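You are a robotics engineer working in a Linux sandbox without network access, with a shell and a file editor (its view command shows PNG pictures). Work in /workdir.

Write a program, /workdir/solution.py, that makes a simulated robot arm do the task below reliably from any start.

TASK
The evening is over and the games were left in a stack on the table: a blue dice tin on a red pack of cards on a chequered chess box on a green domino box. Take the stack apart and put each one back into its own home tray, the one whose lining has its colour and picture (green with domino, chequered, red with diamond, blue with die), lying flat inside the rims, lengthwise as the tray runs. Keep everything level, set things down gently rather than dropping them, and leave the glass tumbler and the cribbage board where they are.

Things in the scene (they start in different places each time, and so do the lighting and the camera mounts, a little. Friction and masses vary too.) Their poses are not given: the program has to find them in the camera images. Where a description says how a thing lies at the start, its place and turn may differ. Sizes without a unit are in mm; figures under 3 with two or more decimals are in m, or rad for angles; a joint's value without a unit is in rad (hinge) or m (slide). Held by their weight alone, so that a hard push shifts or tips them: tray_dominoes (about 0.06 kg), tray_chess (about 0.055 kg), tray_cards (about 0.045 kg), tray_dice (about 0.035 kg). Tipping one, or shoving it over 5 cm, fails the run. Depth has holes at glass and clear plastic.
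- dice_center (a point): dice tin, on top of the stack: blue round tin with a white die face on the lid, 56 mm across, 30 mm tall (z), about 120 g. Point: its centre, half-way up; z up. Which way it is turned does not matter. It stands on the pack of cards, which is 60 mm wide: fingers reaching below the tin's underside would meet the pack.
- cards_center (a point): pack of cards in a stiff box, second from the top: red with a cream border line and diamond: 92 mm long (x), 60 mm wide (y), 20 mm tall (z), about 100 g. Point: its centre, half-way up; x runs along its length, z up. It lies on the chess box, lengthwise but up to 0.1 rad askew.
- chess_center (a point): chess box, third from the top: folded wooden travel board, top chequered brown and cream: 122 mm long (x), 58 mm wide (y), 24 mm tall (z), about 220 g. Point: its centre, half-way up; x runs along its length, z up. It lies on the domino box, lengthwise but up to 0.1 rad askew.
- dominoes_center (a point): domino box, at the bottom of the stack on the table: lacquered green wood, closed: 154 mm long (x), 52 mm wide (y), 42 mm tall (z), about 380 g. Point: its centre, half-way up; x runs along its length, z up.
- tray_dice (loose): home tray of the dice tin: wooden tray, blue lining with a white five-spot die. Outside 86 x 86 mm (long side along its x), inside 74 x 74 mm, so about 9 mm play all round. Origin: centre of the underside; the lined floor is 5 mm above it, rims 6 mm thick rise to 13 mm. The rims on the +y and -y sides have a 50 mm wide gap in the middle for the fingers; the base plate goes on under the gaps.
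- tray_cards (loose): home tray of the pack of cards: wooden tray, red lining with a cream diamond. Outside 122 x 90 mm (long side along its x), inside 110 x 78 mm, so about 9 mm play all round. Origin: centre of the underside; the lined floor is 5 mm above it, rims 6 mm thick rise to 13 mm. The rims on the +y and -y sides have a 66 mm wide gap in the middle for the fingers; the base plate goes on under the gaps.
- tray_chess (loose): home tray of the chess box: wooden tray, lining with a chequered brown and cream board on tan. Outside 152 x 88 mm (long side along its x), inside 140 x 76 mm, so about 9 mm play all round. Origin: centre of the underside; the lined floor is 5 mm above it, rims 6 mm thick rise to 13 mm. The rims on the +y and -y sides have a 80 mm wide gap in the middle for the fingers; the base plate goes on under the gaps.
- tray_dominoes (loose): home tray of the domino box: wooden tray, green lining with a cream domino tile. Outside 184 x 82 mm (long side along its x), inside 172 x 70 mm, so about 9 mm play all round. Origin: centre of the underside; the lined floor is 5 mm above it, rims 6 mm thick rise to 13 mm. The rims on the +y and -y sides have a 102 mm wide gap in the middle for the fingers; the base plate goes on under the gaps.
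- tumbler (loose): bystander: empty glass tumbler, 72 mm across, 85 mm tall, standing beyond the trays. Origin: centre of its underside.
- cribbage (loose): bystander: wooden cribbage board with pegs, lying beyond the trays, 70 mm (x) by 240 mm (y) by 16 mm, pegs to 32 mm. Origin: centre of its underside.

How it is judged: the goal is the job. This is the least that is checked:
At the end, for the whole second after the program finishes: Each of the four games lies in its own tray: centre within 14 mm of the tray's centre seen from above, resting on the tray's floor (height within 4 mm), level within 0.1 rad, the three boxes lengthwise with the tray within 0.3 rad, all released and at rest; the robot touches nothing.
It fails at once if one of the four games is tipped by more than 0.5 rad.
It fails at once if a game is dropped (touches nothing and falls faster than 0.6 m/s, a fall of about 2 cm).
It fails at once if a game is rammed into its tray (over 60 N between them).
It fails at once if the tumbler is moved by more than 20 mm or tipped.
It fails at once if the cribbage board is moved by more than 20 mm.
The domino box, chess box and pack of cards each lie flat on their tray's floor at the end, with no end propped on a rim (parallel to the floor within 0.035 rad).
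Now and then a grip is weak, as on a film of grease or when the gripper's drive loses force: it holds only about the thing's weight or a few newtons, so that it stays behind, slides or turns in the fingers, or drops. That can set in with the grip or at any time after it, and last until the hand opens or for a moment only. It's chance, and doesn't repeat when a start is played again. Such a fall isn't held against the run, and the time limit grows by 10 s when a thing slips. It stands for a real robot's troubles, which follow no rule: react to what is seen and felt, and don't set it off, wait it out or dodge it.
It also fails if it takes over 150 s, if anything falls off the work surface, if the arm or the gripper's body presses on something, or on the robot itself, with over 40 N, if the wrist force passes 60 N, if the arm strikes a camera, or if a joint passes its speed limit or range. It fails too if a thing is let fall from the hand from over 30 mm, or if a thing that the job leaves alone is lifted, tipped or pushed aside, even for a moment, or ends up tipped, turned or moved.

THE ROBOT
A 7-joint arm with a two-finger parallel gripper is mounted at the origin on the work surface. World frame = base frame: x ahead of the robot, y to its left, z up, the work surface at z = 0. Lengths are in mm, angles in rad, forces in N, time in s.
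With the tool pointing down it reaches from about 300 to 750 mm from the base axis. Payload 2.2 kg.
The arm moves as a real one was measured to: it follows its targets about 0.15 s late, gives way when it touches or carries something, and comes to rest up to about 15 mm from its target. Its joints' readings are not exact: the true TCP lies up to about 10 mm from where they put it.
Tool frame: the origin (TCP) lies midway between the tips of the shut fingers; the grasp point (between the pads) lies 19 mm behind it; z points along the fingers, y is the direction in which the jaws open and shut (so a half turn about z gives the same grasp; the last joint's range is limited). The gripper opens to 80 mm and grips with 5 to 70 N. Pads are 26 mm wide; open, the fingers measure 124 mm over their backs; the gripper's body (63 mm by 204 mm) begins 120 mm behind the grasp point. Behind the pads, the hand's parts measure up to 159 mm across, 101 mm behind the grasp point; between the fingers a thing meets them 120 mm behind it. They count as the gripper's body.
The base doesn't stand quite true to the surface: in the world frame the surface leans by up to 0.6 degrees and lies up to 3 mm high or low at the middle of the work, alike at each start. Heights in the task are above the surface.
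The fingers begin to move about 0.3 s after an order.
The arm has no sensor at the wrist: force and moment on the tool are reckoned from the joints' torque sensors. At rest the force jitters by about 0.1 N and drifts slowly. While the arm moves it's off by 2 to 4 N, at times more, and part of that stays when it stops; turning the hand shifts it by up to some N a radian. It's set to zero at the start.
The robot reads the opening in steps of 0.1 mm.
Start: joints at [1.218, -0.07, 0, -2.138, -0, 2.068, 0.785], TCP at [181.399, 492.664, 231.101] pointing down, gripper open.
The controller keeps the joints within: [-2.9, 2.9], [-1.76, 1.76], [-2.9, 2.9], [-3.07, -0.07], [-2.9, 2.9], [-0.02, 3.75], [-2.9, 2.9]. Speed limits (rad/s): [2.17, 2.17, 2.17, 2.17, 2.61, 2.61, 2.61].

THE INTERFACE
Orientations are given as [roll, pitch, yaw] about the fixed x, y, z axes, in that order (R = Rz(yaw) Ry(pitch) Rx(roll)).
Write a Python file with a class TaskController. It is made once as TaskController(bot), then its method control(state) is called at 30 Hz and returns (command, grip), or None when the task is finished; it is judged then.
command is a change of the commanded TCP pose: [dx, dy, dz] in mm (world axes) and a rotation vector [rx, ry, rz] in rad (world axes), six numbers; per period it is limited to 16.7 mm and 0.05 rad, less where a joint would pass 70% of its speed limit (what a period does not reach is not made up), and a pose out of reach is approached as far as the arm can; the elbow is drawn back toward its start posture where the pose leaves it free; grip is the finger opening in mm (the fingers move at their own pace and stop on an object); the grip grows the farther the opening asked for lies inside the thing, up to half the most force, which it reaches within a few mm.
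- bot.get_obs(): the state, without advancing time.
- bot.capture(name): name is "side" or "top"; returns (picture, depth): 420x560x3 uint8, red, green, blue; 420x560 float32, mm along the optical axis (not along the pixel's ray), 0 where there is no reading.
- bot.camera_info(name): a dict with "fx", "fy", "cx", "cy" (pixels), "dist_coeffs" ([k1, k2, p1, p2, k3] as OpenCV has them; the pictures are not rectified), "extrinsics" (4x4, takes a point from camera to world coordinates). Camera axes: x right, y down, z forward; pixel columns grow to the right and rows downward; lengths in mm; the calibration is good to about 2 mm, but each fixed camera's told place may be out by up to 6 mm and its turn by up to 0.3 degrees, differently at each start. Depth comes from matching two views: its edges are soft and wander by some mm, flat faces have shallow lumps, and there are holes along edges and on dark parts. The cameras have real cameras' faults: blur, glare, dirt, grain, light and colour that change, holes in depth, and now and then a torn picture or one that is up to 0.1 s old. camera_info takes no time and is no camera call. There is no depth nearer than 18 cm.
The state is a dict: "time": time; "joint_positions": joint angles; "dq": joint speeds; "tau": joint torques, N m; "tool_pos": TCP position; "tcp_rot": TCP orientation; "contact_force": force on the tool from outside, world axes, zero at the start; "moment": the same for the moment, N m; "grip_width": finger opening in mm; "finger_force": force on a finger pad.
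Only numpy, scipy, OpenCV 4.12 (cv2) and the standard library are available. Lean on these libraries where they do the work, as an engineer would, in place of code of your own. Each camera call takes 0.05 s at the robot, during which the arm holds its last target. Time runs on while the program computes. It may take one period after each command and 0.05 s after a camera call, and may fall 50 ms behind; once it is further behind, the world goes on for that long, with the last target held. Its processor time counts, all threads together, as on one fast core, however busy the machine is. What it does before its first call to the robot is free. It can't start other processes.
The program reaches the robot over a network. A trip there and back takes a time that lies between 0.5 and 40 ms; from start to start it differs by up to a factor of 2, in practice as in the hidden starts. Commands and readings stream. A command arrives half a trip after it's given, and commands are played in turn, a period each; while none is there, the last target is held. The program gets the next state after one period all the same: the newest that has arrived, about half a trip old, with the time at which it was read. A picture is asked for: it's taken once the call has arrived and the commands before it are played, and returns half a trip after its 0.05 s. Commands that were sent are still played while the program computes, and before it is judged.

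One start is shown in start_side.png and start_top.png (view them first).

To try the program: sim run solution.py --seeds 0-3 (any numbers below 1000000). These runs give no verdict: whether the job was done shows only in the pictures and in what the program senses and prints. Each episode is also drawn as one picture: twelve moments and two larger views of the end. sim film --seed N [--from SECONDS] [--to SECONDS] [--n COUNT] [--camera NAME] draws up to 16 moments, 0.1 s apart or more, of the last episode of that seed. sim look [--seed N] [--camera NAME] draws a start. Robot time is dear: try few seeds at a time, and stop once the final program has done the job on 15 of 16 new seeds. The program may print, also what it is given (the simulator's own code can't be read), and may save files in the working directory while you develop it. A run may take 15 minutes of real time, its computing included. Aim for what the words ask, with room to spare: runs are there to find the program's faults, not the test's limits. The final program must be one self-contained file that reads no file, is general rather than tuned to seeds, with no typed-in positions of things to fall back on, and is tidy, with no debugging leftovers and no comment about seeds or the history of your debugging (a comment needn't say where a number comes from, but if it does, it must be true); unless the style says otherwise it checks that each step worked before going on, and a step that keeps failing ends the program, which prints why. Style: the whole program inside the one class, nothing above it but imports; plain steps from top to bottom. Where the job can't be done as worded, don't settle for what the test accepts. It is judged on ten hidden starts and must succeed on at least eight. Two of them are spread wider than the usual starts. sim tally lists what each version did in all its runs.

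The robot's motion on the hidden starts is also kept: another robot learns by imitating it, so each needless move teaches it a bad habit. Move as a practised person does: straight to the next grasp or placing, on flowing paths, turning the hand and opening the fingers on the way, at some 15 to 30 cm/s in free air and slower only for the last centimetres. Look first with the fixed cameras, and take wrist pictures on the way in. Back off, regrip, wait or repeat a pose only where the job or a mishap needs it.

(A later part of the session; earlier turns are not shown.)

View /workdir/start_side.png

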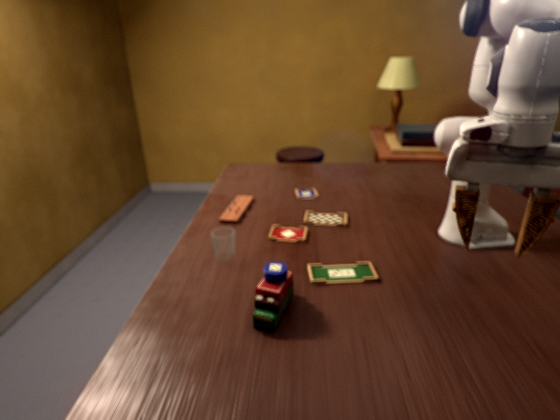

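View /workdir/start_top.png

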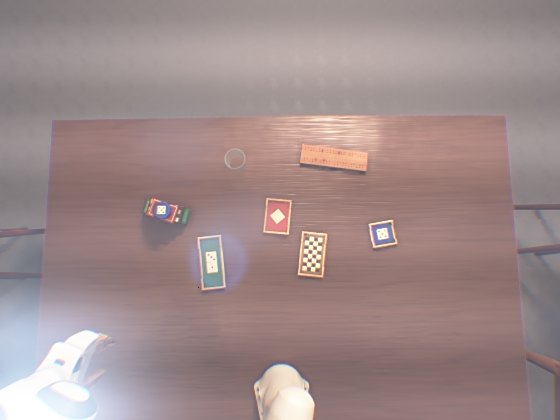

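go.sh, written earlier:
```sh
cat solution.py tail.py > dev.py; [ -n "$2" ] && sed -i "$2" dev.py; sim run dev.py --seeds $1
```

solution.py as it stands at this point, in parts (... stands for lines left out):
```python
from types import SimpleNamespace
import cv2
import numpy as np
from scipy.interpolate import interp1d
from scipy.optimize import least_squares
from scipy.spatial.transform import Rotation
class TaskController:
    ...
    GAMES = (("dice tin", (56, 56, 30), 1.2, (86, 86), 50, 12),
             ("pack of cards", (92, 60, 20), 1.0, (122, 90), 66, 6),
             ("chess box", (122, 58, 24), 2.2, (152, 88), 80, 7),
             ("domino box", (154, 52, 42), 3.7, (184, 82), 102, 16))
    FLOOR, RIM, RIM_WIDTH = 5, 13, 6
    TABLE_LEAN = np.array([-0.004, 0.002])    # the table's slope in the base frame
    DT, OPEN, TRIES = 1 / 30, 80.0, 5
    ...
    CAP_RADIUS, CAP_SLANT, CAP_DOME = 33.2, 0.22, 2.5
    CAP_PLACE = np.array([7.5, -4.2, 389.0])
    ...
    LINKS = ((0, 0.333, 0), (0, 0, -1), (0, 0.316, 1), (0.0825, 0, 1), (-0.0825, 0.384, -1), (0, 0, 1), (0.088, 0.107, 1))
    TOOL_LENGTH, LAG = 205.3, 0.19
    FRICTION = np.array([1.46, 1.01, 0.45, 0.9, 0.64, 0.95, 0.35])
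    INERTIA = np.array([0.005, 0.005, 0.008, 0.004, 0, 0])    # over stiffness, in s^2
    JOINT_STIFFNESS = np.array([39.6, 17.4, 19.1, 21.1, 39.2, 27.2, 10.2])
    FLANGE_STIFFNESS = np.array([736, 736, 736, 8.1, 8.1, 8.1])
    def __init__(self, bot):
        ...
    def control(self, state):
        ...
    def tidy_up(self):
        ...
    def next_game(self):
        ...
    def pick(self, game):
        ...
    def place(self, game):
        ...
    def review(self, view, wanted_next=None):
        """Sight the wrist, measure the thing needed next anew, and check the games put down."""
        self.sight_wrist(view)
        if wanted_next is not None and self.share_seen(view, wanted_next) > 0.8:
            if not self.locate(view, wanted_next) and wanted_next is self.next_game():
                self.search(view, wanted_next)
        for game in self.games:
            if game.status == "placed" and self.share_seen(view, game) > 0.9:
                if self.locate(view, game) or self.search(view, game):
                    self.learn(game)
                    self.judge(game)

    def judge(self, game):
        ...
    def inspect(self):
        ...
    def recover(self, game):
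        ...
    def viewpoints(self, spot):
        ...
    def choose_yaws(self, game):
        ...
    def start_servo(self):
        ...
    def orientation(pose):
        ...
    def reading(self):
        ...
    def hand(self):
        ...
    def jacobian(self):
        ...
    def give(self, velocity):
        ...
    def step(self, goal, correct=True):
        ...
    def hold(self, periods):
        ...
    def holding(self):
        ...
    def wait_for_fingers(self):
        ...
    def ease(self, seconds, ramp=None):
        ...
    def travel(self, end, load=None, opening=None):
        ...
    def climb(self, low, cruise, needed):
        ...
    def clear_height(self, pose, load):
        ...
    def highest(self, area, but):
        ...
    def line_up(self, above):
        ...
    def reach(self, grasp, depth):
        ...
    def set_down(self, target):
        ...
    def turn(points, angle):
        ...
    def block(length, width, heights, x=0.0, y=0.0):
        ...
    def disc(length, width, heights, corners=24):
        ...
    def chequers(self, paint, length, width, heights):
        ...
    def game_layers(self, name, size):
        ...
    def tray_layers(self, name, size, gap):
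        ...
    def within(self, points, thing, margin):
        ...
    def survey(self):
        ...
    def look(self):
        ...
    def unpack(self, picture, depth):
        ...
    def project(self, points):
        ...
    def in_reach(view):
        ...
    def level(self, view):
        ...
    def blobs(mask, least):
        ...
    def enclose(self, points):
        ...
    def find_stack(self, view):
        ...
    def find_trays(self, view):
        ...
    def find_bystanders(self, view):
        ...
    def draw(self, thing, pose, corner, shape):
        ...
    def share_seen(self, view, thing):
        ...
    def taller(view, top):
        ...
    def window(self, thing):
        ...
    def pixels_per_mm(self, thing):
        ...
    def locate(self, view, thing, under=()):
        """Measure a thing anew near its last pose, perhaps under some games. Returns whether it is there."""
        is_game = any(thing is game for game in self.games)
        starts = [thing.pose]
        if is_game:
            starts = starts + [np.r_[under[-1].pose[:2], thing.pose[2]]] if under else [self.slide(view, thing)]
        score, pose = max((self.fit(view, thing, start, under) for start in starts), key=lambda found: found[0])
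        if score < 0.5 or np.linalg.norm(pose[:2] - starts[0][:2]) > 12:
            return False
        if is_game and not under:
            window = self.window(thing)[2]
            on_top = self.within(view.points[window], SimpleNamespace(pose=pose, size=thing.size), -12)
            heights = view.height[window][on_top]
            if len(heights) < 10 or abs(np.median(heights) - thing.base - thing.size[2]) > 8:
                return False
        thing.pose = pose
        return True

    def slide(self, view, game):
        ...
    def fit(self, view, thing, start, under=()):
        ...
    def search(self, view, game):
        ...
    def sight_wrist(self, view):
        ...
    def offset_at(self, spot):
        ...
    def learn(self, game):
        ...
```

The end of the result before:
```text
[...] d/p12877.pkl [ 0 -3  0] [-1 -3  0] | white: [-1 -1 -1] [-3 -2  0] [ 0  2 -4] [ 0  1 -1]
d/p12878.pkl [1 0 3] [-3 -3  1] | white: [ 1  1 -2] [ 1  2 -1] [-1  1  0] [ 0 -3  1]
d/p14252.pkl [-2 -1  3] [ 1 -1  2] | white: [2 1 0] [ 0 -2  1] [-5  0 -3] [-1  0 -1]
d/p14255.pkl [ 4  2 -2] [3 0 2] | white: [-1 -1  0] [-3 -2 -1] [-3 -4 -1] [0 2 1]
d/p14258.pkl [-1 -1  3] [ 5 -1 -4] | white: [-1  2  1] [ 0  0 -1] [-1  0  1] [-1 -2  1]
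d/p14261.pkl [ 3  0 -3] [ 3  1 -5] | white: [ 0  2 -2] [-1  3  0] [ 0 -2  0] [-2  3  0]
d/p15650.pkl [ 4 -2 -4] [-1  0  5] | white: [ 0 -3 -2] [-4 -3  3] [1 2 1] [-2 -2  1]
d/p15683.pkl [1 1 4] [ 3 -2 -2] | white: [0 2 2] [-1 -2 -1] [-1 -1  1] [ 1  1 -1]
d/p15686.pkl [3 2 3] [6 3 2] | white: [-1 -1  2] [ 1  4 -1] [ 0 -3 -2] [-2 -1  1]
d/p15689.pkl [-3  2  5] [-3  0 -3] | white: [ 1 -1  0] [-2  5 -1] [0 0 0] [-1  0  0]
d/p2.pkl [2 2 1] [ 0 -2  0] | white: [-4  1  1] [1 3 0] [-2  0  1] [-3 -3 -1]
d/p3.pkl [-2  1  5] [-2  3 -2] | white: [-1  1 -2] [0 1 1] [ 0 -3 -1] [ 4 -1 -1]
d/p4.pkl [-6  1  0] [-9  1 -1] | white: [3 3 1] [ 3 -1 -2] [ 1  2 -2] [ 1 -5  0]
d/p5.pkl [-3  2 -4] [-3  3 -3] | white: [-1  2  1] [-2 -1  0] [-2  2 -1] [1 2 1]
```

```bash
cd /workdir; python3 - <<'E'
s=open('solution.py').read()
def rep(a,b):
    global s
    assert a in s,a
    s=s.replace(a,b)
rep('''        if wanted_next is not None and self.share_seen(view, wanted_next) > 0.8:
            if not self.locate(view, wanted_next) and wanted_next is self.next_game():
                self.search(view, wanted_next)
''','''        seen = self.share_seen(view, wanted_next) if wanted_next else 0
        if seen > 0.55 and not self.locate(view, wanted_next) and seen > 0.9 and wanted_next is self.next_game():
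            self.search(view, wanted_next)
''')
rep('''        if is_game:
            starts = starts + [np.r_[under[-1].pose[:2], thing.pose[2]]] if under else [self.slide(view, thing)]
''','''        if is_game and under:
            starts.append(np.r_[under[-1].pose[:2], thing.pose[2]])
        elif is_game and self.share_seen(view, thing) > 0.85:
            starts = [self.slide(view, thing)]
''')
open('solution.py','w').write(s)
E
sh go.sh 4-11 | grep -v 'drawn\|printed'
```

```text
seed 4: ran (38.78 s, 0.62 s of it while the program computed)
  peaks (forces smoothed over 0.04 s; joint_speed as a share of its limit): {'wrist_N': 7.1, 'joint_speed': 0.4}
    4.3 pick dice tin err [ 0.6  1.5 -0.6 -0.3  0.3 -0. ] w 53.0 F 35.0 off [-9.1 -1.5 -5.6]
    9.7   place err [ 1.5 -0.4  0.7  0.3  0.2 -0.8] off [-7.3  9.3 -4.4]
          CHECK dice tin home [ 1.5 -0.3  0. ] 0.88 bias [-0.1  0. ]
    14.6 pick pack of cards err [ 1.3  0.4 -1.5 -0.  -0.1 -0.5] w 57.7 F 35.0 off [-9.  -1.3 -5.8]
    18.7   place err [ 0.8 -0.5 -0.7 -0.1  0.1 -0.6] off [-8.9  6.2 -5.3]
          CHECK pack of cards home [-1.4 -0.4 -1. ] 0.81 bias [-0.6  0.3]
    22.6 pick chess box err [ 0.9 -0.3 -0.8  0.3 -0.2 -0.6] w 55.8 F 35.0 off [-8.9 -1.6 -5.8]
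    26.5   place err [ 0.9  1.4  0.7  0.1  0.7 -0.4] off [-11.    1.2  -4.7]
          CHECK chess box home [ 0.3  2.6 -0.3] 0.8 bias [-0.4  0.6]
    30.4 pick domino box err [ 0.4  0.6 -0.7 -0.  -0.1 -0.7] w 50.0 F 35.0 off [-9.4 -1.9 -5.6]
    35.1   place err [ 0.5  0.2  0.9 -0.   0.5 -0.1] off [-8.7  8.8 -4.2]
          CHECK domino box home [-3.6 -0.3 -0.8] 0.78 bias [-1.6 -0. ]
    All four games lie in their trays.
    log 27500
seed 5: ran (41.23 s, 0.76 s of it while the program computed)
  peaks (forces smoothed over 0.04 s; joint_speed as a share of its limit): {'wrist_N': 5.0, 'joint_speed': 0.44}
    7.0 pick dice tin err [ 1.7 -1.7 -1.9 -0.   0.1 -0.6] w 53.2 F 35.0 off [-4.6  9.5 -3.3]
    11.9   place err [ 1.   0.3  0.8  0.3  0.  -0.5] off [-6.8  2.1 -4. ]
          CHECK dice tin home [-0.7 -0.2  0. ] 0.89 bias [-0.1 -0. ]
    16.5 pick pack of cards err [ 1.8 -0.9 -0.8  0.4  0.3 -0.9] w 57.1 F 35.0 off [-4.7  9.4 -2.9]
    19.9   place err [-0.1 -0.2 -0.6  0.7 -0.5 -0.3] off [-6.1  6.3 -3. ]
          CHECK pack of cards home [-0.6  1.7  0.1] 0.73 bias [-0.6  0.4]
    23.1 pick chess box err [ 1.8  0.7  0.   0.4  0.5 -1.1] w 55.3 F 35.0 off [-4.8  9.2 -2.9]
    27.4   place err [ 1.1  0.  -0.7  0.3 -0.3 -0.7] off [-7.4  2.9 -4. ]
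          CHECK chess box home [ 0.5 -0.3  0. ] 0.8 bias [-0.6  0.4]
    31.8 pick domino box err [ 1.5 -0.1 -0.2  0.6  0.4 -1.1] w 49.9 F 35.0 off [-5.   9.7 -2.8]
    37.6   place err [ 1.1  0.8 -0.7 -0.4 -0.4 -1. ] off [-5.5 -2.7 -5.8]
          CHECK domino box home [-1.   1.6  0.7] 0.9 bias [-0.3  0.6]
    All four games lie in their trays.
    log 27502
seed 6: ran (35.58 s, 0.49 s of it while the program computed)
  peaks (forces smoothed over 0.04 s; joint_speed as a share of its limit): {'wrist_N': 9.06, 'joint_speed': 0.41}
    6.0 pick dice tin err [ 0.6 -1.6 -3.   0.4  0.4  0.1] w 53.3 F 35.0 off [-2.9  4.3 -3. ]
    9.8   place err [ 1.5  1.3  0.1  0.2  0.5 -0.5] off [-8.7  1.5 -2.2]
          CHECK dice tin home [ 0.3 -2.6  0. ] 0.88 bias [ 0.2 -0.1]
    13.3 pick pack of cards err [ 1.7 -0.5 -1.   0.1  0.3 -0.9] w 57.8 F 35.0 off [-3.   4.4 -2.6]
    17.3   place err [ 1.1  0.6  0.7  0.5  0.2 -0.8] off [-9.8 -1.  -2.4]
          CHECK pack of cards home [ 2.  -1.5  0.9] 0.76 bias [ 0.2 -0.9]
    21.3 pick chess box err [ 1.  -0.6 -0.4  0.2  0.3 -0.9] w 55.9 F 35.0 off [-2.9  4.1 -2.6]
    24.2   place err [ 0.5 -0.2  1.3 -0.4 -0.1 -0.7] off [-6.3  2.  -2.5]
    27.3 pick domino box err [ 0.3 -0.6 -0.1  0.6 -0.2 -0.6] w 49.9 F 35.0 off [-3.4  3.4 -2.5]
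          CHECK chess box home [0.7 0.5 0.5] 0.78 bias [ 0.1 -0.7]
    32.2   place err [ 2.1  0.8  0.6  0.5 -0.3 -1.1] off [-10.   -4.1  -3.5]
          CHECK domino box home [1.7 0.5 1.2] 0.75 bias [-0.  -0.8]
    All four games lie in their trays.
    log 27504
seed 7: ran (34.46 s, 0.75 s of it while the program computed)
  peaks (forces smoothed over 0.04 s; joint_speed as a share of its limit): {'wrist_N': 5.36, 'joint_speed': 0.61}
    5.8 pick dice tin err [ 2.1  0.3 -1.1  0.5  0.6 -0.5] w 53.2 F 35.0 off [-6.7  4.  -2.2]
    10.3   place err [ 1.8  0.1  0.1  0.6 -0.4 -1. ] off [-10.4  -2.8  -4.5]
          CHECK dice tin home [2.5 0.5 0. ] 0.82 bias [0.2 0.1]
    14.4 pick pack of cards err [ 1.2  0.7 -1.3  0.3  0.2 -0.2] w 57.8 F 35.0 off [-6.5  3.9 -2.3]
    17.9   place err [ 1.1  0.1  0.9  0.1  0.4 -0.8] off [-4.   4.6 -2. ]
          CHECK pack of cards home [ 1.  -0.2  0.1] 0.87 bias [0.3 0. ]
    21.1 pick chess box err [-0.1 -1.3 -0.3  0.1 -0.5 -0.2] w 55.8 F 35.0 off [-6.2  3.9 -2.4]
    24.3   place err [ 0.8 -0.3  0.6  0.3 -0.  -0.9] off [-5.7  3.1 -1.8]
    27.5 pick domino box err [ 0.1 -1.6  0.1  0.2 -0.9 -0.2] w 50.0 F 35.0 off [-6.2  3.7 -2.5]
          CHECK chess box home [ 0.6 -1.1  0.3] 0.83 bias [ 0.4 -0.1]
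    31.1   place err [ 1.   0.5 -0.1  0.8  0.  -0.7] off [-8.7  0.6 -2.9]
          CHECK domino box home [ 1.9 -1.1  0.6] 0.68 bias [ 0.6 -0.2]
    All four games lie in their trays.
    log 27501
seed 8: ran (36.68 s, 0.58 s of it while the program computed)
  peaks (forces smoothed over 0.04 s; joint_speed as a share of its limit): {'wrist_N': 5.05, 'joint_speed': 0.42}
    6.1 pick dice tin err [ 1.3 -1.4 -2.   0.3  0.1 -0.4] w 53.2 F 35.0 off [-2.2  6.8 -4.8]
    11.1   place err [ 2.  -0.5  0.9  0.  -0.8 -1. ] off [-6.5 -3.2 -5.3]
          CHECK dice tin home [3.1 0.6 0. ] 0.83 bias [ 0.4 -0. ]
    15.6 pick pack of cards err [ 1.2 -1.  -1.5  0.3 -0.1 -0.3] w 57.7 F 35.0 off [-2.1  6.7 -4.7]
    19.4   place err [ 0.2  0.2  1.   0.6  0.  -0.6] off [-5.4  0.  -3.7]
          CHECK pack of cards home [ 0.1 -1.8  0.7] 0.86 bias [ 0.2 -0.4]
    23.3 pick chess box err [ 0.7 -0.4 -0.8  0.3  0.1 -0.5] w 55.8 F 35.0 off [-1.7  6.3 -4.8]
    26.6   place err [ 0.8 -0.1 -0.   0.5 -0.  -0.8] off [-3.2  4.7 -4.7]
          CHECK chess box home [ 0.  -0.8 -0.1] 0.87 bias [ 0.3 -0.7]
    29.9 pick domino box err [ 0.3 -0.8  0.   0.1 -0.4 -0.2] w 49.9 F 35.0 off [-2.1  5.9 -4.9]
    33.4   place err [ 1.   0.2  0.2  0.8 -0.2 -0.7] off [-4.7  2.1 -4.4]
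          CHECK domino box home [ 0.4 -1.1  1.6] 0.73 bias [ 0.4 -0.9]
    All four games lie in their trays.
    log 30414
seed 9: ran (40.66 s, 0.75 s of it while the program computed)
  peaks (forces smoothed over 0.04 s; joint_speed as a share of its limit): {'wrist_N': 12.61, 'joint_speed': 0.62}
    5.1 pick dice tin err [ 1.   0.1 -0.3 -0.2 -0.3 -0.3] w 53.0 F 35.0 off [ 1.1  5.3 -5.7]
    9.2   place err [ 0.9 -0.2  0.7  0.6  0.2 -0.8] off [ 4.7 11.4 -5.4]
          CHECK dice tin home [0.  0.5 0. ] 0.79 bias [-0.2 -0.1]
    12.8 pick pack of cards err [ 0.6 -0.3 -0.6  0.7  0.2 -0.2] w 57.7 F 34.9 off [ 1.2  5.4 -5.9]
    16.4   place err [ 2.2 -1.   4.5 -0.2 -0.1 -1. ] off [ 2.6  9.4 -5.6]
          CHECK pack of cards home [ 1.2 -1.2 -0. ] 0.66 bias [-0.3  0. ]
    20.1 pick chess box err [-0.6  0.4 -0.5 -0.2 -0.   0.2] w 55.1 F 35.0 off [ 1.1  5.1 -5.8]
    The chess box slipped from the fingers; looking for it.
          CHECK dice tin home [-0.1 -0.2 -0. ] 0.78 bias [-0.3  0. ]
          CHECK pack of cards home [ 1.7  0.6 -0.4] 0.64 bias [-0.3  0. ]
          CHECK chess box away [  59.2 -152.1 -133.4] 0.78 bias [-0.3  0. ]
    25.6 pick chess box err [-0.2 -0.7 -0.7  0.4 -0.6  0.1] w 54.9 F 35.0 off [ 0.9  5.2 -5.7]
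    29.1   place err [ 0.4  0.1  1.   0.7 -0.3 -0.7] off [ 0.8  1.5 -6.5]
    32.8 pick domino box err [ 0.4  0.5  0.1  0.6  0.4 -0.5] w 49.8 F 35.0 off [ 0.9  5.2 -5.7]
      sight failed (array([ 5.2, -2.4, -7.6]), np.float64(29.316147118361975), np.int64(21))
      sight failed (array([ 5.7, -1.9, -7.5]), np.float64(29.434799027479265), np.int64(19))
      sight failed (array([ 2.3, -1.6, -7.2]), np.float64(30.975013357702675), np.int64(24))
          CHECK chess box home [-0.5  0.2  0.7] 0.69 bias [-0.6 -0.1]
    36.9   place err [ 1.1 -0.2  1.7  0.1 -0.3 -1. ] off [ 0.9  2.2 -5.8]
      sight failed (array([ 5.6,  3.1, -7.6]), np.float64(30.473655757258847), np.int64(15))
          CHECK domino box home [-1.2 -2.6  0.7] 0.86 bias [-1.  0.]
    All four games lie in their trays.
    log 30545
seed 10: ran (39.82 s, 0.87 s of it while the program computed)
  peaks (forces smoothed over 0.04 s; joint_speed as a share of its limit): {'wrist_N': 7.86, 'joint_speed': 0.4}
    4.4 pick dice tin err [ 0.9  0.9 -0.2 -0.2 -0.1 -0.4] w 53.0 F 35.0 off [-5.9  0.2 -4.8]
    7.5   place err [ 0.1  0.6 -0.3  0.3  0.2 -0.4] off [-5.5 -2.  -6.3]
    10.4 pick pack of cards err [ 0.3  0.4 -0.2  0.2  0.1 -0.2] w 57.7 F 34.9 off [-5.9  0.5 -5.1]
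          CHECK dice tin home [-0.2  2.2  0. ] 0.83 bias [0.3 0.6]
    15.7   place err [ 1.6 -0.9  2.5  0.3  0.2 -1. ] off [-2.4  9.2 -4.7]
          CHECK pack of cards home [ 3.  -0.4  0.8] 0.82 bias [-0.   0.9]
    20.5 pick chess box err [ 0.7 -0.5 -1.1  0.4 -0.6 -0.8] w 55.2 F 35.0 off [-5.9  1.2 -5.2]
    The chess box slipped from the fingers; looking for it.
          CHECK dice tin home [-0.2  2.4 -0. ] 0.83 bias [-0.   0.9]
          CHECK pack of cards home [4.  1.2 0.7] 0.79 bias [-0.   0.9]
          CHECK chess box away [-70.8 189.4 -10.2] 0.86 bias [-0.   0.9]
    25.9 pick chess box err [ 0.7 -0.6  0.   0.8 -0.6 -0.7] w 55.1 F 35.0 off [-6.3  1.1 -5.3]
    29.1   place err [ 0.6 -0.3  1.   0.1 -0.2 -0.5] off [-5.8  4.3 -5.3]
          CHECK chess box home [-0.5 -2.7  0.1] 0.81 bias [-0.4  0.5]
    32.3 pick domino box err [ 0.4 -0.5 -0.1  0.5 -0.2 -0.6] w 49.8 F 35.0 off [-6.3  1.1 -5. ]
    36.2   place err [ 0.8  0.   0.6 -0.2  0.1 -0.7] off [-5.8  5.7 -4.3]
          CHECK domino box home [1.7 3.7 2.3] 0.67 bias [-0.8  1. ]
    All four games lie in their trays.
    log 31000
seed 11: ran (36.33 s, 0.41 s of it while the program computed)
  peaks (forces smoothed over 0.04 s; joint_speed as a share of its limit): {'wrist_N': 5.0, 'joint_speed': 0.38}
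    4.6 pick dice tin err [ 0.6  0.9  0.3  0.2  0.5 -0. ] w 52.9 F 35.0 off [-14.7  -1.6  -8.9]
    8.2   place err [ 1.1  0.4  0.   0.2  0.3 -0.7] off [-12.7   3.3  -7.5]
          CHECK dice tin home [0.8 0.5 0. ] 0.79 bias [-0. -0.]
    11.4 pick pack of cards err [ 0.3  0.3  0.5  0.2  0.  -0.2] w 57.6 F 35.0 off [-14.9  -1.7  -8.5]
      sight failed (array([-6.8,  5.2, -7.7]), np.float64(29.74804940317562), np.int64(22))
    15.4   place err [ 0.8 -0.4 -0.5  0.  -0.3 -0.7] off [-10.2   5.1  -7.6]
          CHECK pack of cards home [-0.6  1.2 -0.1] 0.63 bias [-0.7 -0. ]
    19.2 pick chess box err [ 0.6 -1.3  0.   0.6 -0.9 -0.9] w 55.8 F 34.9 off [-14.9  -2.   -8.1]
    24.7   place err [ 1.4 -0.6  1.4  0.4  0.2 -1. ] off [-6.4 11.2 -6.9]
          CHECK chess box home [ 2.1 -0.8 -0.3] 0.66 bias [-0.6  0.1]
    30.0 pick domino box err [ 0.7 -0.4 -0.1 -0.  -0.8 -0.9] w 50.0 F 35.0 off [-15.6  -2.6  -7.8]
    33.0   place err [-0.   0.4 -0.  -0.2 -0.  -0.6] off [-14.9  -0.   -7.2]
          CHECK domino box home [ 3.5 -3.5  0.2] 0.54 bias [-1.1 -0.2]
    All four games lie in their trays.
    log 31136
8 run
```

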